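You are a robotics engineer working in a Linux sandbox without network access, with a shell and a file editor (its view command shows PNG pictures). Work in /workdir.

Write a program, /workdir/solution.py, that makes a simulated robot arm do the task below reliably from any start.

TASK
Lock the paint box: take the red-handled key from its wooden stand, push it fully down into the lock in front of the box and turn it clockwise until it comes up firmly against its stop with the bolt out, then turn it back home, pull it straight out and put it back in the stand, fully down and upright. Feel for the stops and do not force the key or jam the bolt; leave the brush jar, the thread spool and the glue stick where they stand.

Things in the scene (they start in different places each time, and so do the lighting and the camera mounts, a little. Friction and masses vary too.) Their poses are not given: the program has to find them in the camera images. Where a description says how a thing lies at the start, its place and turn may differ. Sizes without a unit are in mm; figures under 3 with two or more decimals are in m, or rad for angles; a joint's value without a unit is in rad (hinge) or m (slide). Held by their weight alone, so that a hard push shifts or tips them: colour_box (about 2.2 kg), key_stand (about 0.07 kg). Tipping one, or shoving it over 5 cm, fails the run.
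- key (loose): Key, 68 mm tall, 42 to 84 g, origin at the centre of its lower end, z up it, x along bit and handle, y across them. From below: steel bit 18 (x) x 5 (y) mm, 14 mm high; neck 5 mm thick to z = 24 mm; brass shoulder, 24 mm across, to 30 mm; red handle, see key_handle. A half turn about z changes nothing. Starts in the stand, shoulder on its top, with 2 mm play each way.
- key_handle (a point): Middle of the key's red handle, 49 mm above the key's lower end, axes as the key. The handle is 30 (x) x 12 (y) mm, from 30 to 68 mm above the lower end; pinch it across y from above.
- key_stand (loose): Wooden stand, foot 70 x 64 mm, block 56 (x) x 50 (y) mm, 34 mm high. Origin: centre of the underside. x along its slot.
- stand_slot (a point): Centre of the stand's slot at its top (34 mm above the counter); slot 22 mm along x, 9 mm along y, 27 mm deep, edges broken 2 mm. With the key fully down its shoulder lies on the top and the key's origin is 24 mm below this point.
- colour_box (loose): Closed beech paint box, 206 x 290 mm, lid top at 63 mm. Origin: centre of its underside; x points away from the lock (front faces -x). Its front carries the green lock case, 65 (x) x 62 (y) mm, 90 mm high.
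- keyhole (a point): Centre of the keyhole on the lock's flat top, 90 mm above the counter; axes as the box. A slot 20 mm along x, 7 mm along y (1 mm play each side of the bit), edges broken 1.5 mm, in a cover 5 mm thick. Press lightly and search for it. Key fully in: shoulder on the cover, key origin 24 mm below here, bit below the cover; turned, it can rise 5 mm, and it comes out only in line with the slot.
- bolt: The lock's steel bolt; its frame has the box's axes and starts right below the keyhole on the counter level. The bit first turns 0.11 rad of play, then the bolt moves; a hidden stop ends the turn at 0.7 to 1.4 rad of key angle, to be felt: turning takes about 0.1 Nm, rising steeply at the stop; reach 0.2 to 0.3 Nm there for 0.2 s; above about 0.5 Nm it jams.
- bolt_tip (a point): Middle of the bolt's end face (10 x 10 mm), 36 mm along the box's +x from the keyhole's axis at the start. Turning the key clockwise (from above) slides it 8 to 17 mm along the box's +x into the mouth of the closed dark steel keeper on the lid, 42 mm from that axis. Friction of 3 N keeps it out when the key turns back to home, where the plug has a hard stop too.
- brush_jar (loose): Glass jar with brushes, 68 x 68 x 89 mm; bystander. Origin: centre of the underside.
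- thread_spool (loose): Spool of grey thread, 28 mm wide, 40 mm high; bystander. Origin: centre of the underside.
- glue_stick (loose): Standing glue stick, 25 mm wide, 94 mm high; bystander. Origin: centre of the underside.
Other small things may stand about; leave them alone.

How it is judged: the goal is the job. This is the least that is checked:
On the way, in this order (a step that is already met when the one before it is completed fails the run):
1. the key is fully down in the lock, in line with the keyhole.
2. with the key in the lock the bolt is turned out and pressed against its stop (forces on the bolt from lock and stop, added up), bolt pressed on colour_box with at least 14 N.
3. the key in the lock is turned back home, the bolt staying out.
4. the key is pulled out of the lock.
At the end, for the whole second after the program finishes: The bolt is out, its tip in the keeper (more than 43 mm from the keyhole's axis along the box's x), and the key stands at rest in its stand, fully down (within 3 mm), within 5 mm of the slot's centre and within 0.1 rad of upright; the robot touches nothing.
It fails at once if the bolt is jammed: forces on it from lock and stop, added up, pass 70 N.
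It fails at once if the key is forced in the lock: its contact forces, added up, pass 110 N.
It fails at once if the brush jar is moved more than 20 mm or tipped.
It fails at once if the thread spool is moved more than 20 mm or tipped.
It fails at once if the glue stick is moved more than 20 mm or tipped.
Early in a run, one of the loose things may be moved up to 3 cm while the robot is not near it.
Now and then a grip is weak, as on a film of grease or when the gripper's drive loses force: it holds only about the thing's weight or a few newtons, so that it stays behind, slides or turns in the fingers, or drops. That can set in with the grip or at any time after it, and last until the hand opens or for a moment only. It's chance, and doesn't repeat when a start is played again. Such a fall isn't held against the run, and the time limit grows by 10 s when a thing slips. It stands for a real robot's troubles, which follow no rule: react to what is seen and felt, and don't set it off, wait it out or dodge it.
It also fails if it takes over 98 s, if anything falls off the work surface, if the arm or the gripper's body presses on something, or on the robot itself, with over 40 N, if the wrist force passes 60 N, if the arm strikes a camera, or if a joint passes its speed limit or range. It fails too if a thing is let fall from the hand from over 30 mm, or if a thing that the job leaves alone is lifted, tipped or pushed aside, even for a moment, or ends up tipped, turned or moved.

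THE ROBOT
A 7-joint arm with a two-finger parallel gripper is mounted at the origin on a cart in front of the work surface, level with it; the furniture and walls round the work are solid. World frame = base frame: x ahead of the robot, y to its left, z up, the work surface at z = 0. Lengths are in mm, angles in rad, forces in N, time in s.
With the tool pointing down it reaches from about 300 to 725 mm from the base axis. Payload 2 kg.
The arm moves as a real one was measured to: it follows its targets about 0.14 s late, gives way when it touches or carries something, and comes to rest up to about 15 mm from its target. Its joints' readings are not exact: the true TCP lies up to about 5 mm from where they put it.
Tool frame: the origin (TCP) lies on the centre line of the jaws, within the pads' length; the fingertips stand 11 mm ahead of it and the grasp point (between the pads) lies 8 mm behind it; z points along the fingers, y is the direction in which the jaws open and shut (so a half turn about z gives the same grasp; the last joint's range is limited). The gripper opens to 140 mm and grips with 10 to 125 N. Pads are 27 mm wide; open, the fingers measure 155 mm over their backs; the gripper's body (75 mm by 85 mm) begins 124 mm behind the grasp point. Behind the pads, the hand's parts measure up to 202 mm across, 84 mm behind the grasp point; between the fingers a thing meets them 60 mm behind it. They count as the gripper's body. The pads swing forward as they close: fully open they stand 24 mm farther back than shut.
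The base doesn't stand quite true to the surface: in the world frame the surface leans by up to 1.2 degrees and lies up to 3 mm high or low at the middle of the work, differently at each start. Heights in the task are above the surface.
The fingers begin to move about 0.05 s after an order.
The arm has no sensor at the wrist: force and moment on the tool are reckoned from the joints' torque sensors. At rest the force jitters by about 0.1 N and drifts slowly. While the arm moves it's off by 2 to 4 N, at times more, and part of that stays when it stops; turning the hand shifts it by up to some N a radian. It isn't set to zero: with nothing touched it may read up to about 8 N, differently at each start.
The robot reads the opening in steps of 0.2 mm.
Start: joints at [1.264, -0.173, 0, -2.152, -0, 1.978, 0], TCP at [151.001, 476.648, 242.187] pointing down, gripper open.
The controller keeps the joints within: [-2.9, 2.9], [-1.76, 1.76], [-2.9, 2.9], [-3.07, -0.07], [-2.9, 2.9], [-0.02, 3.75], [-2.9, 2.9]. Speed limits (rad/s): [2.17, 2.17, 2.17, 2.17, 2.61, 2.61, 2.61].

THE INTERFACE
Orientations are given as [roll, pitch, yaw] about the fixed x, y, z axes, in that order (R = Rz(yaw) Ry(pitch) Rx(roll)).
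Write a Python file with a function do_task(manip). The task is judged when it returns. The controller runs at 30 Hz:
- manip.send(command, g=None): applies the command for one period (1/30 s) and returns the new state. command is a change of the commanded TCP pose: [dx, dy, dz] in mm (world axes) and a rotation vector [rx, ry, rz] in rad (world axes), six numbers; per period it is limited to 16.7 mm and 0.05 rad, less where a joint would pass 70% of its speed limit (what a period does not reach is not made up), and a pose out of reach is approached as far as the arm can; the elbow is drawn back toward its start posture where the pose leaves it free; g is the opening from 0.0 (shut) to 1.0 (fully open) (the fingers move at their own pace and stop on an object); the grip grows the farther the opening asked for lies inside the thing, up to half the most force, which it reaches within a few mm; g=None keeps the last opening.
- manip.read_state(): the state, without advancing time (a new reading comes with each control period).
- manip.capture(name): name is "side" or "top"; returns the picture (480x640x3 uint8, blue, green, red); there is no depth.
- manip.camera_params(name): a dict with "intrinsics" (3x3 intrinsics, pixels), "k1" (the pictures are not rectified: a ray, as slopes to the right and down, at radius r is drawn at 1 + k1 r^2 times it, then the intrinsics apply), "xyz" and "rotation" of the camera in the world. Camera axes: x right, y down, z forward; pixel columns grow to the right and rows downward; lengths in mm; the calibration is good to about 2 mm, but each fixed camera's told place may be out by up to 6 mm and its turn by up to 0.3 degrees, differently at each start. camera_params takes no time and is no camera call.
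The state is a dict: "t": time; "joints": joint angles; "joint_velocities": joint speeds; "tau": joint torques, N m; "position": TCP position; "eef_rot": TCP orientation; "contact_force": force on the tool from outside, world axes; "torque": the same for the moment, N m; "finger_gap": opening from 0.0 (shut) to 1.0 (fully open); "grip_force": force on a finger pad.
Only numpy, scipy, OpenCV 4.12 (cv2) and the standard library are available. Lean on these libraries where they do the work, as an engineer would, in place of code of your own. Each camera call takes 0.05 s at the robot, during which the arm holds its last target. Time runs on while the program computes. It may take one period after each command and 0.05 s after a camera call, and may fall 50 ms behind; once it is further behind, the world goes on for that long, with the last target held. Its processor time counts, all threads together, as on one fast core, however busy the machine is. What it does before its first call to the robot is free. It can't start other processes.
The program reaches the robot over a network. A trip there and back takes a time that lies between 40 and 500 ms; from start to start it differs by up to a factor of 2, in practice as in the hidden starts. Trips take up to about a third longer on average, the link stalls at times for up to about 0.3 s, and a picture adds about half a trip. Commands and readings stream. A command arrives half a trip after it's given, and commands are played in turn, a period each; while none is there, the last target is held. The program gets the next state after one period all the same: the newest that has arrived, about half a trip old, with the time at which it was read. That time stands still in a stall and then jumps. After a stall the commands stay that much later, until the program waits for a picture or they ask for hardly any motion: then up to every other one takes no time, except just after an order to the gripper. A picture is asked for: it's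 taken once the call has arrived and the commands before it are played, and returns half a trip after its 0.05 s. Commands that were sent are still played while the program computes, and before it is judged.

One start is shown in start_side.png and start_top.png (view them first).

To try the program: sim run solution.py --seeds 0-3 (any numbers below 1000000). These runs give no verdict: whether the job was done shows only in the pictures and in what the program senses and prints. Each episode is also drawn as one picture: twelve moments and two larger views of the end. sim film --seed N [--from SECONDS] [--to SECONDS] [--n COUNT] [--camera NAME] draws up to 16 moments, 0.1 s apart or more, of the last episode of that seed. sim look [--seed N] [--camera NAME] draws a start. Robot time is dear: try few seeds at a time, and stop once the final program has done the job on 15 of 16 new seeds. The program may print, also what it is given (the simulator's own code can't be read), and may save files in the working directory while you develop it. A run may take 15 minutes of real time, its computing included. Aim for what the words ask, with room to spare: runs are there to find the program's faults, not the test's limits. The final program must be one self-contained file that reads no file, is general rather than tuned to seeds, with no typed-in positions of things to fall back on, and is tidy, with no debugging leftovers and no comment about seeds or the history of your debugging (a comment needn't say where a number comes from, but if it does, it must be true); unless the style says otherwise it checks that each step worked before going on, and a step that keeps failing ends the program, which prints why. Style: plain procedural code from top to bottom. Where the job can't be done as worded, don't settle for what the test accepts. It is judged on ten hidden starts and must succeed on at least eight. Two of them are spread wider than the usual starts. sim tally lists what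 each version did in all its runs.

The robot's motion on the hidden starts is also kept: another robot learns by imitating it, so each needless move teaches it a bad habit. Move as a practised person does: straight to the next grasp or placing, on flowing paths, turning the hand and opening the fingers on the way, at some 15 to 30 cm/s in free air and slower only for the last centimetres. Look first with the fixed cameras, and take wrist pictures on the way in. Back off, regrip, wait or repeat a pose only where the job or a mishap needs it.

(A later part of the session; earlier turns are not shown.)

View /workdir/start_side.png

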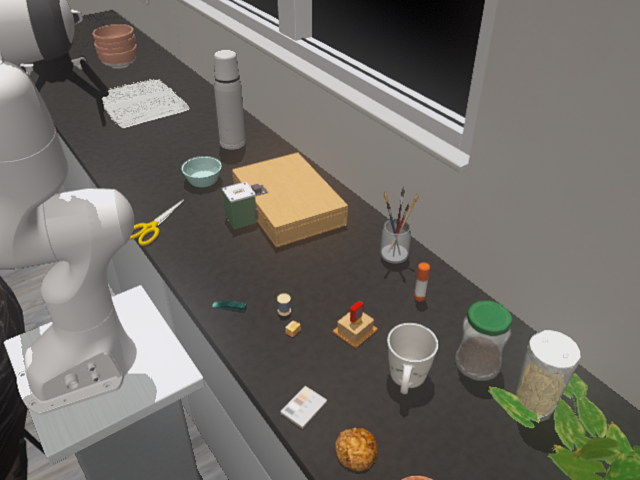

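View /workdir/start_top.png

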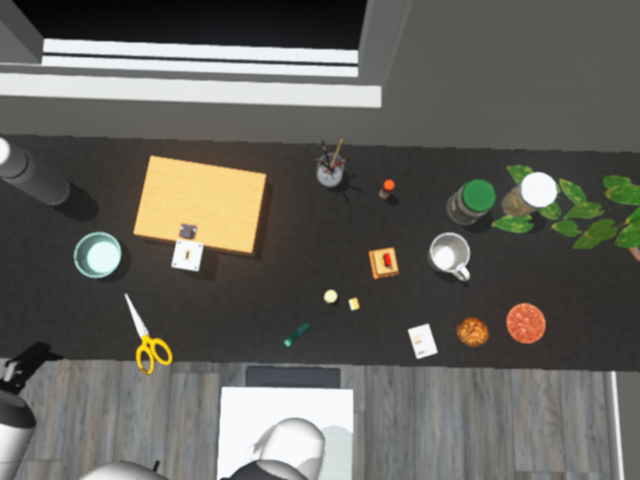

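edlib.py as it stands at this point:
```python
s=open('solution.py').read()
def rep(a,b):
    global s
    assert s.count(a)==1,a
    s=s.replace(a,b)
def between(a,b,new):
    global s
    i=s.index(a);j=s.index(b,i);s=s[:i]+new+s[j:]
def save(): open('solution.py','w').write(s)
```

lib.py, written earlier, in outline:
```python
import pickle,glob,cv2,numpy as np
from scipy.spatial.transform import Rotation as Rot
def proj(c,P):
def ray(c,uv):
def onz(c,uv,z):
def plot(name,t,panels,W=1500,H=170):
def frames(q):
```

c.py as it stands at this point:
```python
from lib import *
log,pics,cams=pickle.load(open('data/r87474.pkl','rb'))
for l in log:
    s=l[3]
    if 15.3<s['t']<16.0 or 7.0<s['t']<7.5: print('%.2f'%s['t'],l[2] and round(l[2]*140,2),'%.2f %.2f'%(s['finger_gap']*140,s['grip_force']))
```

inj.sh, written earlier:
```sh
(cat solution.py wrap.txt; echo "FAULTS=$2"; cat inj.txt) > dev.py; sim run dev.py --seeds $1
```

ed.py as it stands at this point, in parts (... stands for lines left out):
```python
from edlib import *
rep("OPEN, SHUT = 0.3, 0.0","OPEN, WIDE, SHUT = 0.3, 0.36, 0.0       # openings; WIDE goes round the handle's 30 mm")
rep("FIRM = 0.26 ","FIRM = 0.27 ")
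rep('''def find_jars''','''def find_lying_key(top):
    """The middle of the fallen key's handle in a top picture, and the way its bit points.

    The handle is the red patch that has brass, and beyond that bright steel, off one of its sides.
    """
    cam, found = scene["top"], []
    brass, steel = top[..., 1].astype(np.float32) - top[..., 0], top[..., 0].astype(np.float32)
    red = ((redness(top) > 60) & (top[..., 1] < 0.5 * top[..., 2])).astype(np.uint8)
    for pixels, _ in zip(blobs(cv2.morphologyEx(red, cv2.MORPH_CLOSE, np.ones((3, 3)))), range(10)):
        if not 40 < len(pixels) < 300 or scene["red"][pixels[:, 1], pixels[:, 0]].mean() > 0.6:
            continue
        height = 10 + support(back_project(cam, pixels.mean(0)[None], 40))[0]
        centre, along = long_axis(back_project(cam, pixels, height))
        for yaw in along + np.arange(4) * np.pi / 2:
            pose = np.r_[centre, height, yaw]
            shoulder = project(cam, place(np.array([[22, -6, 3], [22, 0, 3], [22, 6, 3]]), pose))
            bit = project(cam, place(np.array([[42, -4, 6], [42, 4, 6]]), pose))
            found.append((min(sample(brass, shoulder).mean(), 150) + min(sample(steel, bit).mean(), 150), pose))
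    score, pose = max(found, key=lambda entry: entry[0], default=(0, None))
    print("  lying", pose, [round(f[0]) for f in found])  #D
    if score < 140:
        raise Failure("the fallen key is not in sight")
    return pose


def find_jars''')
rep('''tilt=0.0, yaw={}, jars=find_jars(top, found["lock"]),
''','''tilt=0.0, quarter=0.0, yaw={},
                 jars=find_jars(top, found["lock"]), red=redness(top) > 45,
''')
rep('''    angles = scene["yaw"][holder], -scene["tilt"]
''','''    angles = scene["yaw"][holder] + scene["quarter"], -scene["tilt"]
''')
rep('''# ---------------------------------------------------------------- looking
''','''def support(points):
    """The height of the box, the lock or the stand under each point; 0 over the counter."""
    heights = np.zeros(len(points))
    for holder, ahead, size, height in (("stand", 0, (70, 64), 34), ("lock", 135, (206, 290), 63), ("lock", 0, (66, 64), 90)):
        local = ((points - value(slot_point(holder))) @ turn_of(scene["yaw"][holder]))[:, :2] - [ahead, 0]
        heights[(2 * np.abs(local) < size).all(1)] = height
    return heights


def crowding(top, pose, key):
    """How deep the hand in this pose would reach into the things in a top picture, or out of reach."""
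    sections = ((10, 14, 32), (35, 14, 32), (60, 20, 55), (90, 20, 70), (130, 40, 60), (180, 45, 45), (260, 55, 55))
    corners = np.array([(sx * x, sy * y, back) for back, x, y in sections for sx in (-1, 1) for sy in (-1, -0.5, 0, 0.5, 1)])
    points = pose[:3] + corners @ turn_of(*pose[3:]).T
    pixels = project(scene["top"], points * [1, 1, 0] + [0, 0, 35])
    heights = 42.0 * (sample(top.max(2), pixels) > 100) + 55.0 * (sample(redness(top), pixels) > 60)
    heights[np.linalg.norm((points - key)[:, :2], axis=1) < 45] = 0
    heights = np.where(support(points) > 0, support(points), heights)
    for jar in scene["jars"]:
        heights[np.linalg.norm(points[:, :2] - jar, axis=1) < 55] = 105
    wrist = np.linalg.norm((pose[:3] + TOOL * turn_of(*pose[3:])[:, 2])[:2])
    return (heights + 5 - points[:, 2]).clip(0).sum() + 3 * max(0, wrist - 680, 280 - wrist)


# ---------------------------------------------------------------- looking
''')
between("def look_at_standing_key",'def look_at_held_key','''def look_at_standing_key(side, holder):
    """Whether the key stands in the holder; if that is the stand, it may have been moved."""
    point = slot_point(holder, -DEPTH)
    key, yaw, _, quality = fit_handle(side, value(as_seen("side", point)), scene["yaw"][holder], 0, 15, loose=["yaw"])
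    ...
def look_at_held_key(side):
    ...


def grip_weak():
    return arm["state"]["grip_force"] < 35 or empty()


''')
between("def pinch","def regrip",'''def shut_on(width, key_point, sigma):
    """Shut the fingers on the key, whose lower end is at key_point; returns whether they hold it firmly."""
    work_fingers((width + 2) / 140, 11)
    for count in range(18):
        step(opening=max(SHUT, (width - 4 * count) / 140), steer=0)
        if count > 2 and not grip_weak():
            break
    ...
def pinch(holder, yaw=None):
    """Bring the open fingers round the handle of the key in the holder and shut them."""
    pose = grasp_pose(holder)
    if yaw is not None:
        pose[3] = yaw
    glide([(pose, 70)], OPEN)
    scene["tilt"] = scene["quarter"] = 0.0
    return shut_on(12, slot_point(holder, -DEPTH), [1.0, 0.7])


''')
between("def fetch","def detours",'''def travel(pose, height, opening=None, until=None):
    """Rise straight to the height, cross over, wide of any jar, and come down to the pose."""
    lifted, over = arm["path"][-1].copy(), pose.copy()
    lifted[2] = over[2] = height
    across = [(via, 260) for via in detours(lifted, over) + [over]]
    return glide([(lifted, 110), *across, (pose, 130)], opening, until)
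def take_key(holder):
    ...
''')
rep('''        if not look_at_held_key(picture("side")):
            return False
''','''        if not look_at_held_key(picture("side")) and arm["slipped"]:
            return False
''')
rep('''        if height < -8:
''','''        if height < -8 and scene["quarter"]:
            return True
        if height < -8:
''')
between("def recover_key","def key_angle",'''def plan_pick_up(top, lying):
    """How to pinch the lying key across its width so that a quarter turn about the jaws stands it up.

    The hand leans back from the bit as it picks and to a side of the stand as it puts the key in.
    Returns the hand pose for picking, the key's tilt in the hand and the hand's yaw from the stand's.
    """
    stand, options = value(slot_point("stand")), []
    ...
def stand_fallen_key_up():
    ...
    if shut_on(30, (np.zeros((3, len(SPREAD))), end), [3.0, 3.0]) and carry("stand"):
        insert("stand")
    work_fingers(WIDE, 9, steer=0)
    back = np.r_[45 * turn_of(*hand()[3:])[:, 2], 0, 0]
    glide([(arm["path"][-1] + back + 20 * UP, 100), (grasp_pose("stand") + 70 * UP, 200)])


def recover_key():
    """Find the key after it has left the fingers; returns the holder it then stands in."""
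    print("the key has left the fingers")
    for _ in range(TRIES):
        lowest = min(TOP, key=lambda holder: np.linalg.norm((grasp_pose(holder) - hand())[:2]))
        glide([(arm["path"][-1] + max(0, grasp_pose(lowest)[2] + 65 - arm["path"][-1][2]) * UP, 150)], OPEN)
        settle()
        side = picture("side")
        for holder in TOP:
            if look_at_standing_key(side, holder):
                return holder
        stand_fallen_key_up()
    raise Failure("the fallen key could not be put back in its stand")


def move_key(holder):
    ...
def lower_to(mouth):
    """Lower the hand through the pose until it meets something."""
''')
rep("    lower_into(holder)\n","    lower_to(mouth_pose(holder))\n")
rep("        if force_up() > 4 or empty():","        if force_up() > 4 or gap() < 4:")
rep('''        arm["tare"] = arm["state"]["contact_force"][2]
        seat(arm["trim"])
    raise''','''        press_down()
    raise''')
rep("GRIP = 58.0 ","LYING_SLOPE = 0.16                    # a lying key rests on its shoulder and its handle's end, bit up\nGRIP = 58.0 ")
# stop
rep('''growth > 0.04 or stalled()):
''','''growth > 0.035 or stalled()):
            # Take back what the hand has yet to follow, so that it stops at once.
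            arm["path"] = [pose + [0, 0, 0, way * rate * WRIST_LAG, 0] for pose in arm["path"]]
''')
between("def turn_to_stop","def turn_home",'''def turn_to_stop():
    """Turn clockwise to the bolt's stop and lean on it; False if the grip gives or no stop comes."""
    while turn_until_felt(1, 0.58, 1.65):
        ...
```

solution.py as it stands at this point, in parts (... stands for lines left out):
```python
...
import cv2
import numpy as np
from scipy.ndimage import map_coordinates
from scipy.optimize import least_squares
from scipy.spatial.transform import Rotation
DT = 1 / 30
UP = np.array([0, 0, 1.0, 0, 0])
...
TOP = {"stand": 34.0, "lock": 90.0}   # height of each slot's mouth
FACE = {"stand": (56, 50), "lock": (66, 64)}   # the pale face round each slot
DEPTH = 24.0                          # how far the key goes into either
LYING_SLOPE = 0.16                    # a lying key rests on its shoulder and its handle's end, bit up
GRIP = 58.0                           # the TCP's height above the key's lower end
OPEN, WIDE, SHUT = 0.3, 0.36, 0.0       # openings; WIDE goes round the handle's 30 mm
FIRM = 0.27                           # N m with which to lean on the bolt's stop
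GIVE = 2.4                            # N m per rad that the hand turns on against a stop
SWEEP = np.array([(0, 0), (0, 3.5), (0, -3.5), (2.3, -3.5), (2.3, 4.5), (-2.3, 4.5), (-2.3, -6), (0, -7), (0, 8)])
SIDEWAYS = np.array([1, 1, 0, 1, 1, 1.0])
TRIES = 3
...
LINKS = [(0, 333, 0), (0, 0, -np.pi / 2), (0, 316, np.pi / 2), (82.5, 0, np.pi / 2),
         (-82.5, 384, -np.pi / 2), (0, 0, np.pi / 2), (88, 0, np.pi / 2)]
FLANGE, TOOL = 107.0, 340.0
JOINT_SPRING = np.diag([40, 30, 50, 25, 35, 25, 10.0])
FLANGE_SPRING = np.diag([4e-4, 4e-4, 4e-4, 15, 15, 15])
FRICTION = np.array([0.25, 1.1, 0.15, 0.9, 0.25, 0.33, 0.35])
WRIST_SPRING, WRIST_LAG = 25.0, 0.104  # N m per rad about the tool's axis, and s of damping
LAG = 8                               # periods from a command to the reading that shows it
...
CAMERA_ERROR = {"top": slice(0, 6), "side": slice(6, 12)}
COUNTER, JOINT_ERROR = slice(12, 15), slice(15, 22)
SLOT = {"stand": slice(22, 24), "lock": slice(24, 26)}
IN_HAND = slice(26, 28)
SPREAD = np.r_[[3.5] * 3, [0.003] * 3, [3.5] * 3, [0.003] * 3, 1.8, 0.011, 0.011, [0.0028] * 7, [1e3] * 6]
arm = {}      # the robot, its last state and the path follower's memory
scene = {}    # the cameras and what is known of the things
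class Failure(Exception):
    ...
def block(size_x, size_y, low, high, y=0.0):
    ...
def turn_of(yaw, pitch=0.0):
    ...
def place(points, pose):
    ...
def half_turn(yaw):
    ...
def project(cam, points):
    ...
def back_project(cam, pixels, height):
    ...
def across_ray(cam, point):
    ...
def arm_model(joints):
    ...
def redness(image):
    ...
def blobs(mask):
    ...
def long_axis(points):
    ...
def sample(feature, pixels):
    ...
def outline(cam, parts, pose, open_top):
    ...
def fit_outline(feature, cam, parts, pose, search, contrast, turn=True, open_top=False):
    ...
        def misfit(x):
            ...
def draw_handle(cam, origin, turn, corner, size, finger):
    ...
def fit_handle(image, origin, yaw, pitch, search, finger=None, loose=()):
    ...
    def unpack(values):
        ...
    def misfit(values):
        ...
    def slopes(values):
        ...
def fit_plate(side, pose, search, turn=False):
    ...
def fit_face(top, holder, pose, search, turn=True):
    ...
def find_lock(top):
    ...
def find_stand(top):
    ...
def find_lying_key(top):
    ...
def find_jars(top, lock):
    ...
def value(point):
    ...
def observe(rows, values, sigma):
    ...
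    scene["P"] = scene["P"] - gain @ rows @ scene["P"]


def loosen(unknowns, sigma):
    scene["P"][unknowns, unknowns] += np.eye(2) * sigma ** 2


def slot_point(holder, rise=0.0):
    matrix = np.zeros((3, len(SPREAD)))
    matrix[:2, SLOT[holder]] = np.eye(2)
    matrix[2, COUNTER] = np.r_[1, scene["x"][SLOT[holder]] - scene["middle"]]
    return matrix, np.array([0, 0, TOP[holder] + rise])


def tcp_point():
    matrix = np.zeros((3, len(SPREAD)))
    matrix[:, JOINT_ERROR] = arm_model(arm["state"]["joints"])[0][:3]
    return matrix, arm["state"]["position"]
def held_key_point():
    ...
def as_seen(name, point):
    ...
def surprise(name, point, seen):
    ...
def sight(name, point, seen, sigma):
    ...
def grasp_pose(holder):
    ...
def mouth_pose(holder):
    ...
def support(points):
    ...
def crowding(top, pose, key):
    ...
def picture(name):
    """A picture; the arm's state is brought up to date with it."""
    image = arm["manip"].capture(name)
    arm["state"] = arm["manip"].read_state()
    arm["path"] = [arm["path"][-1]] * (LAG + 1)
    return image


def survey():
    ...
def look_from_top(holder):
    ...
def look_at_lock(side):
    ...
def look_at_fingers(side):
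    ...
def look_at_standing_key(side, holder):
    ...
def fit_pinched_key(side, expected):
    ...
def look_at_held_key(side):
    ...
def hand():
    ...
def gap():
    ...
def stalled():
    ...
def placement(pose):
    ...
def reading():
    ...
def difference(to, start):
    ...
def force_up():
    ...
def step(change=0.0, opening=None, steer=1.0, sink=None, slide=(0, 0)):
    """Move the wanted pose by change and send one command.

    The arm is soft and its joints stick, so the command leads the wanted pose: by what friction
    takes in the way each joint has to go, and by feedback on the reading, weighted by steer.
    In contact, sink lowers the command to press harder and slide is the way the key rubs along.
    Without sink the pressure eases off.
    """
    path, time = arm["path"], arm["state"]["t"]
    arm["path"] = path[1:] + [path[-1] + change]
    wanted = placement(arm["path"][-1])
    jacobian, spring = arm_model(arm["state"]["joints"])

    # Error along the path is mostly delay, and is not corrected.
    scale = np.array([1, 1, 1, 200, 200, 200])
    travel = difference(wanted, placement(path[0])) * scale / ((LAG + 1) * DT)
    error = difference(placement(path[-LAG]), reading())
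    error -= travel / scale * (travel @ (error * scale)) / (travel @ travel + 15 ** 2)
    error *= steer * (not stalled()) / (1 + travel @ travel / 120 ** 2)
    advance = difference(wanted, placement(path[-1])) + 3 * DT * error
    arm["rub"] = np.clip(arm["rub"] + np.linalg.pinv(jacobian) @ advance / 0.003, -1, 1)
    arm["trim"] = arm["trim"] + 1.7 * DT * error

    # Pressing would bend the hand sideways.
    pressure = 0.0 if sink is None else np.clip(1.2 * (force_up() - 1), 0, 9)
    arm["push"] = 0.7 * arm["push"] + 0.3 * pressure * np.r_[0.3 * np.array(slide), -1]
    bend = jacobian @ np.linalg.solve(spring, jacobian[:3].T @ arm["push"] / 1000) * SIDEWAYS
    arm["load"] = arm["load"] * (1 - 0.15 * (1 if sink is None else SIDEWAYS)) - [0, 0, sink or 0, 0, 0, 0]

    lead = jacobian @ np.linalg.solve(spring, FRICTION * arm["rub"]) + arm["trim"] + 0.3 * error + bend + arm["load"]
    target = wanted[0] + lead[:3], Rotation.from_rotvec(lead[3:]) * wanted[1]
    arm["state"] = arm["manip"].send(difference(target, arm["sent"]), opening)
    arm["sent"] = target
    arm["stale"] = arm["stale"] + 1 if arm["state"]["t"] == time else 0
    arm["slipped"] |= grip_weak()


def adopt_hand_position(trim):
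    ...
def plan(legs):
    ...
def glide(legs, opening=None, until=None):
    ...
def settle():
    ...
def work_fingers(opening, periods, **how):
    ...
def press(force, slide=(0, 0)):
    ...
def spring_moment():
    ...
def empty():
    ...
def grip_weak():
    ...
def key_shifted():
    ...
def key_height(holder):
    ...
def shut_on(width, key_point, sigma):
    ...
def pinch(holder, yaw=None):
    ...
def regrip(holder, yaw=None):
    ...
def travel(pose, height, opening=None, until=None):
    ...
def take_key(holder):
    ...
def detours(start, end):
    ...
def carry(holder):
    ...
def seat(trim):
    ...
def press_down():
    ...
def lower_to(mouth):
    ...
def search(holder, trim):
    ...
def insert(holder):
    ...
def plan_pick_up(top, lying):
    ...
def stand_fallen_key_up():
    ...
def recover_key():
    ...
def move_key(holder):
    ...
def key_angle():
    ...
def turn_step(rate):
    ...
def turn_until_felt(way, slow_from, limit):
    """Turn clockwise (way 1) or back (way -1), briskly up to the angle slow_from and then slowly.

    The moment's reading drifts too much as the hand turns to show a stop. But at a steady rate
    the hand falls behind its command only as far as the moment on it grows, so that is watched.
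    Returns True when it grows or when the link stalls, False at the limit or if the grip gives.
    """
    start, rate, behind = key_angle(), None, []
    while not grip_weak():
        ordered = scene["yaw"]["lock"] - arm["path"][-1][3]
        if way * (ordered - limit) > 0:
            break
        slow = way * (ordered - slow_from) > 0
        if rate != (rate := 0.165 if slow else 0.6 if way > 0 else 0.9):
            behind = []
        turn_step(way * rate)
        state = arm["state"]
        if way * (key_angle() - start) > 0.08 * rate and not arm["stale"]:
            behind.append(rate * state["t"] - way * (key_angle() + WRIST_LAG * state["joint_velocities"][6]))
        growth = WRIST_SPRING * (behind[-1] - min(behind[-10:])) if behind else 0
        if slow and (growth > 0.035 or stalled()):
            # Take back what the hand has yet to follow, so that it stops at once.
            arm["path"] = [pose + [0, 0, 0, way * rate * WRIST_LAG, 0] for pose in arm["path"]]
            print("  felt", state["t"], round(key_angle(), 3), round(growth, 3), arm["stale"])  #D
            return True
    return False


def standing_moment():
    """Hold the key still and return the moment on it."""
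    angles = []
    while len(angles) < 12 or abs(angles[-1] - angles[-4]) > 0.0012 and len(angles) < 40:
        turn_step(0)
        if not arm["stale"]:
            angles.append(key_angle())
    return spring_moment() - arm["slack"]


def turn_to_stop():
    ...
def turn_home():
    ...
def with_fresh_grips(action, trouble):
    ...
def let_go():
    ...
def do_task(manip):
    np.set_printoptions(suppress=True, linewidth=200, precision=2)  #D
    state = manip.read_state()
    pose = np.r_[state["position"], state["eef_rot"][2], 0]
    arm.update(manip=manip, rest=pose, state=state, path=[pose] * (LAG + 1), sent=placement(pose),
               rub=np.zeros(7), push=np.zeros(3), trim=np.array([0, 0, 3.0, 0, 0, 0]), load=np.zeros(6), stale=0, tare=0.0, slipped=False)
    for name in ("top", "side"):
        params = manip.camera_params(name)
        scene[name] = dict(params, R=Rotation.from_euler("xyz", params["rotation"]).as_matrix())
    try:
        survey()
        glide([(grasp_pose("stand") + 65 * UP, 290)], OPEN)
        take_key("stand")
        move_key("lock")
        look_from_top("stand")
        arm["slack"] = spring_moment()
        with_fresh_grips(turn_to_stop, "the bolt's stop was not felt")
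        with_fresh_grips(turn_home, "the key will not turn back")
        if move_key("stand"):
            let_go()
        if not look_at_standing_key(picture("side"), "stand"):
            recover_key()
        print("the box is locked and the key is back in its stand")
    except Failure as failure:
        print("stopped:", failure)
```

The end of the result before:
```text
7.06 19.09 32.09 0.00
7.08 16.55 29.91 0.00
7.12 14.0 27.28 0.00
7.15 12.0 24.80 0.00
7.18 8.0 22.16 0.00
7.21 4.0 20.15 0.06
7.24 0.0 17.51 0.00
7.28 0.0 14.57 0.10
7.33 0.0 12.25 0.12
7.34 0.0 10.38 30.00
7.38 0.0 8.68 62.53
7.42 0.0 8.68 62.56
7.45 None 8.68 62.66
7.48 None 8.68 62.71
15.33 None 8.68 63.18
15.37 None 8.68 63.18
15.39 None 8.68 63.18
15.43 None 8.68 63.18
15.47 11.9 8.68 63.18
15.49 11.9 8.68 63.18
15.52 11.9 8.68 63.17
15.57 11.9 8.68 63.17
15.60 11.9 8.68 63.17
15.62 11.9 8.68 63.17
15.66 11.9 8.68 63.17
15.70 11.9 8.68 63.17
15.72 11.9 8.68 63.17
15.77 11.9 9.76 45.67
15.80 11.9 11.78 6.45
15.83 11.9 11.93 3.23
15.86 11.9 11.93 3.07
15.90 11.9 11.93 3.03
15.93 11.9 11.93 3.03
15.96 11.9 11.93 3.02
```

```bash
cd /workdir; cat > ed.py <<'E'
from edlib import *
between("def crowding","# ---------------------------------------------------------------- looking","")
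rep('''def slot_point(holder, rise=0.0):
    matrix = np.zeros((3, len(SPREAD)))
    matrix[:2, SLOT[holder]] = np.eye(2)
    matrix[2, COUNTER] = np.r_[1, scene["x"][SLOT[holder]] - scene["middle"]]
    return matrix, np.array([0, 0, TOP[holder] + rise])
''','''def counter_point(spot):
    """The point at the spot's x and y that lies the spot's z above the leaning counter."""
    matrix = np.zeros((3, len(SPREAD)))
    matrix[2, COUNTER] = np.r_[1, spot[:2] - scene["middle"]]
    return matrix, spot


def slot_point(holder, rise=0.0):
    matrix, _ = counter_point(scene["x"][SLOT[holder]])
    matrix[:2, SLOT[holder]] = np.eye(2)
    return matrix, np.array([0, 0, TOP[holder] + rise])
''')
rep('''    across = [(via, 260) for via in detours(lifted, over) + [over]]
''','''    across = [(via, 260) for via in (detours(lifted, over) if height < 230 else []) + [over]]
''')
between("def plan_pick_up","def recover_key",'''def touch_down(pose):
    """Feel the way down to the pose; returns how far above it the hand came to rest."""
    trim, arm["tare"] = arm["trim"], arm["state"]["contact_force"][2]
    if not glide([(pose + 18 * UP, 50)], until=lambda: force_up() > 8):
        glide([(arm["path"][-1] + 80 * UP, 100)])
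        raise Failure("the fallen key lies where the hand can't get at it")
    lower_to(pose)
    adopt_hand_position(trim)
    return hand()[2] - pose[2]


def stand_fallen_key_up():
    """Find the key where it has fallen and put it in the stand, as far as that succeeds.

    Lying flat it can only be pinched across its width. It is taken from above and laid on the
    box's lid, where there is room to take it with the hand leaning back from the bit. Leaning
    the hand over to the other side then stands it up.
    """
    high = arm["rest"][2]
    travel(arm["rest"], high, WIDE)
    look_from_top("stand")
    lying = find_lying_key(picture("top"))
    point = counter_point(lying[:3])
    seen = back_project(scene["top"], project(scene["top"], lying[:3]), value(as_seen("top", point))[2])
    middle = seen - value(as_seen("top", point)) + value(point)
    yaw = half_turn(lying[3])
    ahead = np.sign(np.cos(lying[3] - yaw))      # 1 if the bit points along the hand's x
    pose = np.r_[middle + [0, 0, 1], yaw, 0]
    travel(pose + 105 * UP, high)
    pose[:3] -= tcp_point()[0] @ scene["x"]
    touch_down(pose)
    glide([(arm["path"][-1] + 2.5 * UP, 30)])
    if not shut_on(30):
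        return

    scene["quarter"] = ahead * np.pi / 2
    spot = place(np.array([105, 30, -27.0]), np.r_[value(slot_point("lock")), scene["yaw"]["lock"]])
    pose = np.r_[spot + [0, 0, 13], scene["yaw"]["stand"] + scene["quarter"], 0]
    if not travel(pose + 40 * UP, 150, until=empty):
        return
    touch_down(pose)
    work_fingers(WIDE, 9, steer=0)
    lying = np.r_[hand()[:3] - [0, 0, 3], scene["yaw"]["stand"] + np.pi / 2]
    pose[4] = -ahead * LEAN
    pose[:3] = lying[:3] - [0, 0, 10] - turn_of(*pose[3:]) @ [-ahead * 13.5, 0, -11]    # the pads' lowest corner
    glide([(arm["path"][-1] + 15 * UP, 60), (pose + 20 * UP, 200)])
    touch_down(pose)
    glide([(arm["path"][-1] + 2.5 * UP, 30)])
    if not shut_on(30):
        return

    end = place(49 * np.array([np.cos(LYING_SLOPE), 0, np.sin(LYING_SLOPE)]), lying)
    scene["x"][IN_HAND] = ((end - hand()[:3]) @ turn_of(*hand()[3:]))[[0, 2]]
    scene["tilt"] = -ahead * (np.pi / 2 + LYING_SLOPE - LEAN)
    if carry("stand"):
        insert("stand")
    work_fingers(WIDE, 9, steer=0)
    back = np.r_[40 * turn_of(*hand()[3:])[:, 2], 0, 0]
    glide([(arm["path"][-1] + back + 25 * UP, 100), (grasp_pose("stand") + 70 * UP, 250)])


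''')
between("def shut_on","def regrip",'''def shut_on(width):
    """Shut the fingers on a part of the key so wide; returns whether they hold it firmly."""
    work_fingers((width + 2) / 140, 11)
    for count in range(18):
        step(opening=max(SHUT, (width - 4 * count) / 140), steer=0)
        if count > 2 and not grip_weak():
            break
    step(opening=SHUT, steer=0)
    scene["x"][IN_HAND], scene["P"][IN_HAND], scene["P"][:, IN_HAND] = (0, -GRIP), 0, 0
    loosen(IN_HAND, 10)
    arm["slipped"] = False
    print("pinch", arm["state"]["t"], gap(), arm["state"]["grip_force"])  #D
    return not grip_weak() and abs(gap() - width) < 7


def pinch(holder, yaw=None):
    """Bring the open fingers round the handle of the key in the holder and shut them."""
    pose = grasp_pose(holder)
    if yaw is not None:
        pose[3] = yaw
    glide([(pose, 70)], OPEN)
    firm = shut_on(12)
    scene["tilt"] = scene["quarter"] = 0.0
    key, slot = held_key_point(), slot_point(holder, -DEPTH)
    axes = turn_of(hand()[3])[:, [0, 2]].T
    observe(axes @ (key[0] - slot[0]), axes @ (slot[1] - key[1]), [1.0, 0.7])
    return firm


''')
rep("GRIP = 58.0 ","LEAN = 0.87                           # of the hand, for standing a lying key up\nGRIP = 58.0 ")
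rep('''max(0, grasp_pose(lowest)[2] + 65 - arm["path"][-1][2]) * UP, 150)], OPEN)''','''max(0, grasp_pose(lowest)[2] + 65 - arm["path"][-1][2]) * UP, 150)], WIDE)''')
save()
E
python3 ed.py; sh inj.sh 10-13 '{58800:("carry","lock",45,20,8),87474:("carry","stand",35,20,8),74918:("carry","lock",50,20,8),48054:("carry","lock",38,20,8)}'
```

```text
seed 10: ran (22.46 s, 0.12 s of it while the program computed)
  peaks (forces smoothed over 0.04 s; joint_speed as a share of its limit): {'wrist_N': 26.33, 'joint_speed': 0.37}
  printed:
      top lock [  7.   -19.89] -0.005 1.0
      plate [ 0.13 -0.19] 0.77 -0.011
      standing stand 0.45 0.021 0.97
      fingers [-2.   -0.02] 0.85
    pinch 7.0417 9.455 62.157944440841675
    INJECT ('carry', 'lock', 45, 20, 8) 8.5667
    the key has left the fingers
      standing stand 42.17 0.033 0.28
      standing lock 36.99 0.061 0.3
      top stand [-0.34  0.78] -0.004 1.0
      lying [420.76  -9.89  10.    -0.16] [243, 57, 55, 55]
    stopped: the fallen key lies where the hand can't get at it
    LOG 58800
seed 11: ran (65.25 s, 0.33 s of it while the program computed)
  peaks (forces smoothed over 0.04 s; joint_speed as a share of its limit): {'wrist_N': 12.48, 'joint_speed': 0.71}
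  printed:
      top lock [-8.24 25.4 ] -0.005 1.0
      plate [-0.36 -0.06] 1.0 0.008
      standing stand 0.56 0.044 0.97
      fingers [-1.46 -0.9 ] 0.58
    pinch 7.4167 8.68 62.564488649368286
      plate [-0.11 -0.02] 0.9 0.02
      held [ 1.25 -2.41] 0.0 0.95 [  0.54 -58.55]
      met [  0.43   0.06 -24.75  -0.    -0.  ]
      held [0.73 1.1 ] 0.0 0.94 [  1.1  -57.89]
      seat lock 13.7167 [ 1.08  0.08 -0.09]
      top stand [-0.62 -0.69] -0.004 1.0
      felt 15.1083 0.515 0.0 2
      lean 15.6333 0.601 0.169
      lean 16.55 0.642 0.145
      felt 18.5417 0.908 0.006 2
      lean 19.0833 0.971 0.139
      felt 19.7417 1.014 0.042 0
      lean 20.2167 1.06 0.283
    INJECT ('carry', 'stand', 35, 20, 8) 24.5583
    the key has left the fingers
      standing stand 31.18 0.545 0.33
      standing lock 44.51 0.025 0.31
      top stand [-0.08  0.02] -0.004 1.0
      lying [ 399.35 -115.41   10.      2.48] [42, 25, 250, 40]
      met [-0.21  0.05 -4.79  0.    0.  ]
    pinch 40.1083 26.505 63.31989234825798
      met [ 0.35 -0.15 -3.33  0.   -0.  ]
      met [ 1.37  1.34  2.49 -0.    0.  ]
    pinch 51.0333 25.729999999999997 61.92409554583719
      held [-0.56 -0.46] 0.861 0.96 [-25.78 -37.08]
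      met [  1.42  -0.98 -25.99   0.    -0.  ]
      held [0.19 0.84] 0.861 0.95 [-25.7 -36.5]
      seat stand 59.3833 [ 2.02 -1.48 -1.46]
      standing stand 1.92 0.025 0.96
      standing stand 0.02 0.001 0.96
    the box is locked and the key is back in its stand
    LOG 87474
seed 12: ran (22.53 s, 0.16 s of it while the program computed)
  peaks (forces smoothed over 0.04 s; joint_speed as a share of its limit): {'wrist_N': 12.98, 'joint_speed': 0.28}
  printed:
      top lock [-12.76   9.08] -0.004 1.0
      plate [-0.3  -0.28] 0.95 0.009
      standing stand 0.48 0.015 0.98
      fingers [-2.82  0.32] 0.75
    pinch 6.85 8.99 61.592785120010376
    INJECT ('carry', 'lock', 50, 20, 8) 8.5167
    the key has left the fingers
      standing stand 36.71 0.294 0.34
      standing lock 38.69 0.084 0.08
      top stand [-0.36 -0.04] 0.001 1.0
      lying [435.4    0.63  10.     2.01] [116, 43, 250, 44]
    stopped: the fallen key lies where the hand can't get at it
    LOG 74918
seed 13: ran (41.98 s, 0.19 s of it while the program computed)
  peaks (forces smoothed over 0.04 s; joint_speed as a share of its limit): {'wrist_N': 13.2, 'joint_speed': 0.35}
  printed:
      top lock [ -6.11 -26.79] -0.0 1.0
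      plate [-0.01 -0.44] 1.0 -0.006
      standing stand 0.47 0.038 0.98
      fingers [ 2.46 -0.28] 0.51
    pinch 6.6167 8.99 62.08824634552002
    the key has left the fingers
      standing stand 0.93 0.005 0.98
      top lock [0.15 0.6 ] -0.013 0.8541666666666666
      plate [ 0.12 -0.48] 1.0 -0.006
      standing stand 0.97 0.018 0.98
      fingers [0.3  0.04] 0.49
    pinch 12.0667 9.145 61.43585801124573
    INJECT ('carry', 'lock', 38, 20, 8) 12.125
      plate [ 0.36 -1.21] 0.9 -0.007
      held [ 2.85 -1.08] 0.0 0.94 [  2.01 -59.85]
      met [-0.56  2.16  1.26 -0.    0.  ]
      held [-0.58  0.54] 0.0 0.96 [  1.59 -59.24]
      seat lock 17.425 [-0.11  2.18 25.73]
      search [-1.   -4.22  0.21  0.   -0.  ]
      drop [ 1.18  0.65 -2.91  0.   -0.01]
      held [-0.05  0.34] 0.0 0.96 [  1.67 -59.39]
      seat lock 20.5667 [ 1.91  0.81 -0.01]
      top stand [-0.28  0.03] -0.001 1.0
      felt 21.5083 0.302 0 7
      lean 22.5083 0.556 0.149
      felt 23.0667 0.583 0.002 2
      lean 23.6417 0.661 0.125
      felt 23.7083 0.661 0 2
      lean 24.275 0.671 0.117
      felt 26.8917 1.015 0.004 2
      lean 27.5083 1.095 0.134
      felt 28.875 1.237 0.049 0
      lean 29.3667 1.296 0.36
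      held [-0.48 -1.05] 0.0 0.95 [  0.93 -60.56]
      met [  1.11  -0.22 -25.6    0.    -0.  ]
      held [ 0.08 -0.12] 0.0 0.9 [  0.98 -60.66]
      seat stand 38.9583 [ 1.6  -0.47 -1.78]
      standing stand 0.84 -0.005 0.97
    the box is locked and the key is back in its stand
    LOG 48054
seed 10 drawn, picture: /workdir/pics/film_46_10.png
seed 11 drawn, picture: /workdir/pics/film_46_11.png
seed 12 drawn, picture: /workdir/pics/film_46_12.png
seed 13 drawn, picture: /workdir/pics/film_46_13.png
4 run
```

```bash
cd /workdir; cat > c.py <<'E'
from lib import *
ims=[]
for tag in (58800,74918):
    log,pics,cams=pickle.load(open('data/r%s.pkl'%tag,'rb'))
    ims.append(cv2.resize(pics[-1][1][200:340,170:370],None,fx=3.75,fy=3.75,interpolation=cv2.INTER_CUBIC));print(log[-35][3]['position'],min(l[3]['position'][2] for l in log[-70:]))
ims=[np.hstack(ims)]
for tag in (87474,48054,79690,49191,61222):
    log,pics,cams=pickle.load(open('data/r%s.pkl'%tag,'rb'))
    g=lambda k:np.array([l[3][k] for l in log]);t=g('t');P=g('position');y=g('eef_rot')[:,2];C=np.array([l[0] for l in log]);v=g('joint_velocities')
    if tag==87474: print(t[np.abs(v/[2.17,2.17,2.17,2.17,2.61,2.61,2.61]).max(1)>.5],np.abs(v).max(0))
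    i=np.argmin(y[t<32]);m=(P[:,2]<P[i,2]+4)&(np.hypot(*(P[:,:2]-P[i,:2]).T)<15);a=y[m][0]-y;m&=(a>.5)&(t<t[i]+.2)
    plot('p.png',np.arange(m.sum())/30,[('%d in flight (red), rate/5'%tag,np.c_[(y-C[:,3]-.104*v[:,6])[m].clip(-.02,.1),(-np.gradient(C[:,3])*6)[m].clip(0,.05)])],H=150);ims.append(cv2.imread('p.png'))
cv2.imwrite('q.png',np.vstack(ims))
E
python3 c.py
```

View /workdir/q.png

```text
[421.54239621  -6.7587887  101.07656871] 100.91165415515279
[434.89706878  -1.34975496  54.2495487 ] 44.96098055511522
[61.3167 61.35   61.375  61.4083 61.4417 61.475  61.5167 61.5417 61.5833
 61.6167 61.65   61.6833 61.7167 61.75   61.7917 61.8167 61.8583 61.8833
 61.925  61.95   61.9833 62.0167 62.0417 62.0667 62.1167 62.15   62.1833
 62.2083 62.2333 62.2833 62.3   ] [0.57274068 0.76811214 0.58435072 0.76792799 1.18141216 0.95071274
 1.86437402]
```

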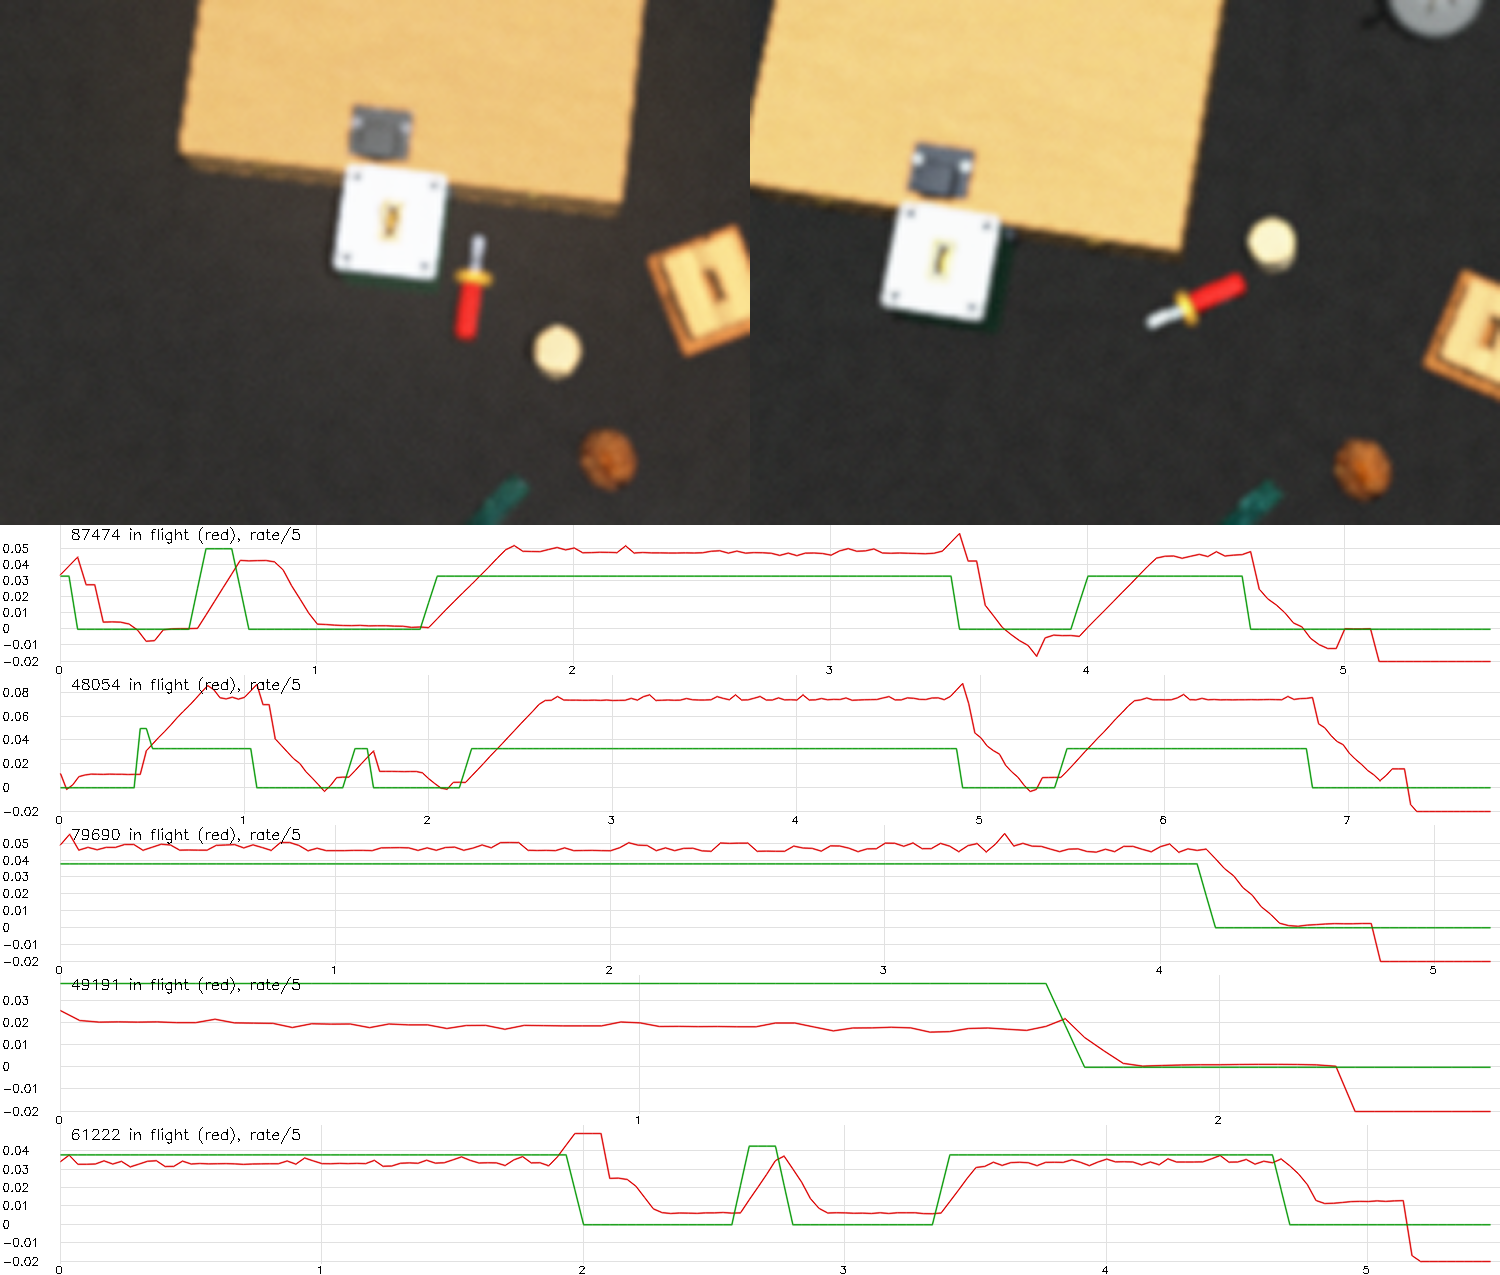

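```bash
cd /workdir; cat > ed.py <<'E'
from edlib import *
rep('''    arm["path"] = [arm["path"][-1]] * (LAG + 1)
    return image''','''    arm["path"], arm["stale"], arm["late"] = [arm["path"][-1]] * (LAG + 1), 0, False
    return image''')
rep('''"""A picture; the arm's state is brought up to date with it."""''','''"""A picture. It waits for the commands sent so far, so the arm is up to date afterwards."""''')
rep('''    arm["slipped"] |= grip_weak()
''','''    arm["late"] |= stalled()
    arm["slipped"] |= grip_weak()
''')
rep("tare=0.0, slipped=False)","late=False, tare=0.0, slipped=False)")
rep("growth > 0.035 or stalled()",'growth > 0.035 or arm["late"] and way > 0')
rep("Returns True when it grows or when the link stalls, False at the limit or if the grip gives.","Returns True when it grows, or when a stall has left too many commands under way to go on\n    toward the bolt's stop; False at the limit or if the grip gives.")
rep('''    angles = []
    while len(angles) < 12 or''','''    angles = []
    turn_step(0)
    if arm["late"]:
        picture("side")
    while len(angles) < 10 or''')
rep('''    return spring_moment() - arm["slack"]''','''    return spring_moment() - arm["slack"]''')
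rep('''"""The middle of the fallen key's handle in a top picture, and the way its bit points.
''','''"""The middle of the fallen key's handle in a top picture with the way its bit points, and the
    handle's width from above: 30 if it lies flat, 12 if on its edge.
''')
between("        height = 10 + support","    print(\"  lying\"",'''        under = support(back_project(cam, pixels.mean(0)[None], 40))[0]
        centre, along = long_axis(back_project(cam, pixels, under + 15))
        width = 30 if np.ptp(back_project(cam, pixels, under + 15) @ turn_of(along)[:, 1]) > 21 else 12
        for yaw in along + np.arange(4) * np.pi / 2:
            pose = np.r_[centre, under + LYING[width][0], yaw]
            shoulder = project(cam, place(np.array([[22, -6, 3], [22, 0, 3], [22, 6, 3]]), pose))
            bit = project(cam, place(np.array([[39, 0, 6], [44, 0, 6]]), pose))
            found.append((min(sample(brass, shoulder).mean(), 150) + min(sample(steel, bit).mean(), 150), pose, width))
    score, pose, width = max(found, key=lambda entry: entry[0], default=(0, None, 0))
''')
rep('''in sight")
    return pose
''','''in sight")
    return pose, width
''')
rep("LYING_SLOPE = 0.16                    # a lying key rests on its shoulder and its handle's end, bit up",
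    "LYING = {30: (10.0, 0.16), 12: (15.0, 0.0)}   # flat or on edge: height of the handle's middle, slope up to the bit")
between("def stand_fallen_key_up","def recover_key",'''def stand_fallen_key_up():
    """Find the key where it has fallen and put it in the stand, as far as that succeeds.

    It is taken from above and laid on the box's lid, where there is room to take it again with the
    hand leaning back from the bit. Leaning the hand over to the other side then stands it up.
    """
    travel(arm["rest"], arm["rest"][2], OPEN)
    look_from_top("stand")
    lying, width = find_lying_key(picture("top"))
    (height, slope), opening = LYING[width], (width + 18) / 140
    point = counter_point(lying[:3])
    apparent = value(as_seen("top", point))
    middle = back_project(scene["top"], project(scene["top"], lying[:3]), apparent[2]) - apparent + value(point)
    pose = np.r_[middle - [0, 0, height - 11], half_turn(lying[3]), 0]
    ahead = np.sign(np.cos(lying[3] - pose[3]))      # 1 if the bit points along the hand's x
    travel(pose + 105 * UP, arm["rest"][2], opening)
    pose[:3] -= tcp_point()[0] @ scene["x"]
    if not pinch_lying(pose, width):
        return

    lid = place(np.array([105, 30, -27.0]), np.r_[value(slot_point("lock")), scene["yaw"]["lock"]])
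    pose = np.r_[lid + [0, 0, 13], ahead * np.pi / 2, 0]
    if not travel(pose + 40 * UP, 150, until=empty):
        return
    touch_down(pose)
    work_fingers(opening, 9, steer=0)
    lying = np.r_[hand()[:3] + [0, 0, height - 13], np.pi / 2]
    if width == 12:      # at the stand the hand will lean along x: to the side where the arm has room
        ahead = 1 if scene["x"][SLOT["stand"]][0] < 480 else -1
    pose[3:] = ahead * np.pi / 2, -ahead * LEAN
    lowest_corner = turn_of(*pose[3:]) @ [-ahead * 13.5, 0, -11]
    pose[:3] = lying[:3] - [0, 0, height] - lowest_corner
    glide([(arm["path"][-1] + 45 * UP, 80), (pose + 40 * UP, 200)])
    if not pinch_lying(pose, width):
        return

    end = place(49 * np.array([np.cos(slope), 0, np.sin(slope)]), lying)
    scene["x"][IN_HAND] = ((end - hand()[:3]) @ turn_of(*hand()[3:]))[[0, 2]]
    scene["tilt"] = -ahead * (np.pi / 2 + slope - LEAN)
    scene["quarter"] = ahead * np.pi / 2 * (width == 30)
    if carry("stand"):
        insert("stand")
    work_fingers(opening, 9, steer=0)
    back = np.r_[40 * turn_of(*hand()[3:])[:, 2], 0, 0]
    glide([(arm["path"][-1] + back + 25 * UP, 100), (grasp_pose("stand") + 70 * UP, 170)])


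''')
between("def touch_down","def stand_fallen",'''def touch_down(pose):
    """Feel the way down to the pose, at which the hand or the key should meet a surface."""
    trim, arm["tare"] = arm["trim"], arm["state"]["contact_force"][2]
    if not glide([(pose + 18 * UP, 45)], until=lambda: force_up() > 6):
        glide([(arm["path"][-1] + 80 * UP, 100)])
        raise Failure("the fallen key lies where the hand can't get at it")
    lower_to(pose)
    adopt_hand_position(trim)


def pinch_lying(pose, width):
    """Pinch the lying key with the fingertips just clear of what it lies on."""
    touch_down(pose)
    glide([(arm["path"][-1] + 2.5 * UP, 30)])
    return shut_on(width)


''')
rep('if height < -8 and scene["quarter"]:','if height < -8 and abs(scene["tilt"]) > 0.6:     # a key being stood up drops the rest of the way')
rep("* UP, 150)], WIDE)","* UP, 150)], OPEN)")
rep("OPEN, WIDE, SHUT = 0.3, 0.36, 0.0       # openings; WIDE goes round the handle's 30 mm","OPEN, SHUT = 0.3, 0.0")
save()
E
python3 ed.py; sh inj.sh 10-13 '{58800:("carry","stand",38,20,8),87474:("carry","lock",44,20,8),74918:("carry","lock",50,20,8),48054:("carry","stand",42,20,8)}' | grep -vE "plate|fingers \["
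```

```text
seed 10: ran (41.1 s, 0.17 s of it while the program computed)
  peaks (forces smoothed over 0.04 s; joint_speed as a share of its limit): {'wrist_N': 17.31, 'joint_speed': 0.38}
  printed:
      top lock [  7.   -19.89] -0.005 1.0
      standing stand 0.45 0.021 0.97
    pinch 7.0417 9.455 62.157944440841675
      held [0.02 0.58] 0.0 0.97 [  0.4  -52.58]
      met [ 0.99  1.67  1.28 -0.   -0.  ]
      held [-0.15  0.56] 0.0 0.96 [  0.32 -52.1 ]
      seat lock 13.1583 [ 2.95  1.06 25.46]
      search [-3.17 -2.28  0.1  -0.    0.01]
      drop [ 0.88 -0.05 -2.88 -0.01 -0.  ]
      held [0.11 0.25] 0.0 0.97 [  0.38 -52.39]
      seat lock 15.6 [0.95 0.23 0.36]
      top stand [-0.51  0.65] -0.004 1.0
      felt 20.1417 1.099 0.041 0
      lean 20.5083 1.128 0.234
      lean 21.125 1.142 0.288
    INJECT ('carry', 'stand', 38, 20, 8) 25.575
    the key has left the fingers
      standing stand 32.71 -0.219 0.37
      standing lock 32.19 0.179 0.21
      top stand [-0.01 -5.46] 0.101 1.0
      lying [ 394.62 -138.49   10.      1.08] [259, 49, 59, 165]
    stopped: the fallen key lies where the hand can't get at it
    LOG 58800
seed 11: ran (79.89 s, 0.27 s of it while the program computed)
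  peaks (forces smoothed over 0.04 s; joint_speed as a share of its limit): {'wrist_N': 14.18, 'joint_speed': 0.62}
  printed:
      top lock [-8.24 25.4 ] -0.005 1.0
      standing stand 0.56 0.044 0.97
    pinch 7.4167 8.68 62.564488649368286
    INJECT ('carry', 'lock', 44, 20, 8) 8.8917
    the key has left the fingers
      standing stand 14.67 0.113 0.31
      standing lock 44.36 0.026 0.32
      top stand [-1.38 -5.31] 0.121 1.0
      lying [ 391.26 -177.33   10.      1.59] [43, 39, 242, 40]
      met [ 0.07 -0.09 -6.24  0.   -0.  ]
    pinch 24.675 26.349999999999998 63.42340350151062
      met [ 0.24 -0.13 -2.48 -0.   -0.  ]
      met [-0.26  0.21  1.64 -0.01  0.01]
    pinch 36.1333 25.729999999999997 62.208126695553005
      held [ 0.52 -1.55] 0.861 0.96 [-25.85 -38.76]
      met [ 1.33 -1.53 -2.15 -0.   -0.01]
      held [-0.46  0.33] 0.861 0.97 [-26.35 -38.42]
      seat stand 43.6917 [ 1.45 -1.43 21.64]
      search [-0.55  2.18  0.63 -0.    0.01]
      drop [ 4.11  0.49 -3.25 -0.    0.01]
      held [-0.52  0.24] 0.861 0.95 [-25.2  -37.99]
      seat stand 46.7917 [ 5.68 -2.65 -0.28]
      standing stand 3.06 0.016 0.97
      top lock [ 0.04 -0.03] -0.004 1.0
      standing stand 0.0 0.0 0.97
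    pinch 54.8917 9.145 61.75715088844299
      held [ 2.08 -1.71] 0.0 0.96 [  1.28 -54.67]
      met [ -0.07   0.09 -24.84  -0.     0.  ]
      held [-0.32  1.35] 0.0 0.95 [  1.18 -53.66]
      seat lock 61.3667 [1.25 0.67 0.15]
      top stand [0.81 0.49] -0.008 1.0
      felt 63.6 0.702 0.0 2
      lean 64.4 0.75 0.134
      felt 66.2667 1.013 0.038 0
      lean 66.6417 1.039 0.225
      lean 67.2333 1.054 0.25
      held [-0.19 -1.46] 0.0 0.95 [  0.68 -55.31]
      met [ -0.2    0.34 -24.42   0.     0.  ]
      held [-0.26  0.42] 0.0 0.93 [  0.53 -54.93]
      seat stand 76.925 [ 0.56  0.18 -0.15]
      standing stand 0.56 0.024 0.97
    the box is locked and the key is back in its stand
    LOG 87474
seed 12: ran (74.12 s, 0.38 s of it while the program computed)
  peaks (forces smoothed over 0.04 s; joint_speed as a share of its limit): {'wrist_N': 11.51, 'joint_speed': 0.52}
  printed:
      top lock [-12.76   9.08] -0.004 1.0
      standing stand 0.48 0.015 0.98
    pinch 6.8583 8.99 61.58769249916077
    INJECT ('carry', 'lock', 50, 20, 8) 8.525
    the key has left the fingers
      standing stand 36.87 0.31 0.34
      standing lock 39.94 0.092 0.09
      top stand [-0.38 -0.06] -0.001 1.0
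      lying [429.74   9.62  10.     3.49] [51, 45, 250, 47]
      met [ 0.25 -0.06 -1.89  0.   -0.  ]
    pinch 22.1 26.349999999999998 63.39961315976325
      met [ 0.2  -0.49  1.44 -0.   -0.  ]
      met [-1.11  0.39  3.05 -0.    0.  ]
    pinch 33.3 25.729999999999997 62.00770580006065
      held [-0.16 -1.79] 0.861 0.97 [-25.61 -39.99]
      met [  0.82  -0.77 -22.78  -0.    -0.  ]
      held [0.33 0.76] 0.861 0.97 [-25.51 -39.49]
      seat stand 41.375 [ 1.35 -1.38  1.83]
      standing stand 0.97 0.015 0.98
      top lock [0.05 0.02] -0.005 1.0
      standing stand 1.01 0.012 0.98
    pinch 49.3667 8.99 62.006471157073975
      held [2.8  0.19] 0.0 0.96 [  1.17 -57.16]
      met [-0.31 -0.12  0.85 -0.   -0.  ]
      held [0.69 0.4 ] 0.0 0.96 [  1.69 -57.  ]
      seat lock 54.825 [ 0.78 -0.12 25.21]
      search [-1.33 -1.24  0.21  0.    0.  ]
      drop [-2.1  -0.12 -2.73  0.    0.  ]
      held [0.15 0.42] 0.0 0.94 [  1.95 -56.88]
      seat lock 57.45 [-1.94 -0.37  0.55]
      top stand [-0.19  0.  ] 0.0 1.0
      felt 60.5083 0.847 0.039 0
      lean 60.8667 0.869 0.209
      lean 61.4417 0.889 0.282
      felt 62.8083 -0.021 0.045 0
      felt 62.925 -0.043 0.046 0
      felt 63.05 -0.059 0.286 0
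      held [-1.43 -0.67] 0.0 0.93 [  1.11 -57.6 ]
      met [  0.1    0.29 -25.02   0.    -0.  ]
      held [-0.07 -0.39] 0.0 0.92 [  1.03 -57.92]
      seat stand 71.15 [ 1.12 -0.16 -1.27]
      standing stand 1.03 0.008 0.99
    the box is locked and the key is back in its stand
    LOG 74918
seed 13: ran (68.74 s, 0.29 s of it while the program computed)
  peaks (forces smoothed over 0.04 s; joint_speed as a share of its limit): {'wrist_N': 9.28, 'joint_speed': 0.52}
  printed:
      top lock [ -6.1 -26.8] -0.0 1.0
      standing stand 0.49 0.029 0.98
    pinch 6.6083 8.99 61.912829875946045
      held [2.15 0.93] 0.0 0.96 [  1.06 -57.15]
      met [-0.91  0.3   1.02 -0.   -0.  ]
      held [-0.25  0.07] 0.0 0.97 [  0.88 -57.03]
      seat lock 11.7583 [ 0.79  0.65 25.12]
      search [-1.12 -1.9   0.19  0.    0.01]
      drop [-0.13 -1.27 -3.07 -0.01  0.01]
      held [-0.14  0.18] 0.0 0.97 [  0.88 -57.15]
      seat lock 13.5083 [0.75 0.68 0.19]
      top stand [-0.14  0.63] -0.014 1.0
      felt 17.65 1.0 0.003 2
      lean 18.4417 1.041 0.127
      felt 18.475 1.041 0 0
      lean 19.1083 1.042 0.113
      felt 20.6333 1.233 0.041 0
      lean 21.0 1.256 0.232
      lean 21.825 1.271 0.278
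    INJECT ('carry', 'stand', 42, 20, 8) 26.6917
    the key has left the fingers
      standing stand 37.05 -0.024 0.18
      standing lock 43.09 0.024 0.26
      top stand [ 1.03 -0.19] 0.012 1.0
      lying [ 418.38 -174.64   10.      3.41] [49, 50, 256, 47]
      met [-0.05  0.11 -1.35  0.    0.  ]
    pinch 42.6333 26.505 63.53315591812134
      met [ 0.56 -1.96 -1.21  0.   -0.01]
      met [ 2.41  1.4   0.69 -0.    0.01]
    pinch 54.4 26.04 62.50559772507586
      held [-0.83 -3.66] 0.861 0.96 [-29.1  -38.74]
      met [  0.55  -1.18 -25.79   0.01  -0.  ]
      held [0.21 0.9 ] 0.861 0.97 [-29.57 -38.07]
      seat stand 62.0083 [ 0.84 -1.41 -1.6 ]
      standing stand 2.23 0.005 0.97
      standing stand 0.05 0.004 0.97
    the box is locked and the key is back in its stand
    LOG 48054
seed 10 drawn, picture: /workdir/pics/film_50_10.png
seed 11 drawn, picture: /workdir/pics/film_50_11.png
seed 12 drawn, picture: /workdir/pics/film_50_12.png
seed 13 drawn, picture: /workdir/pics/film_50_13.png
4 run
```

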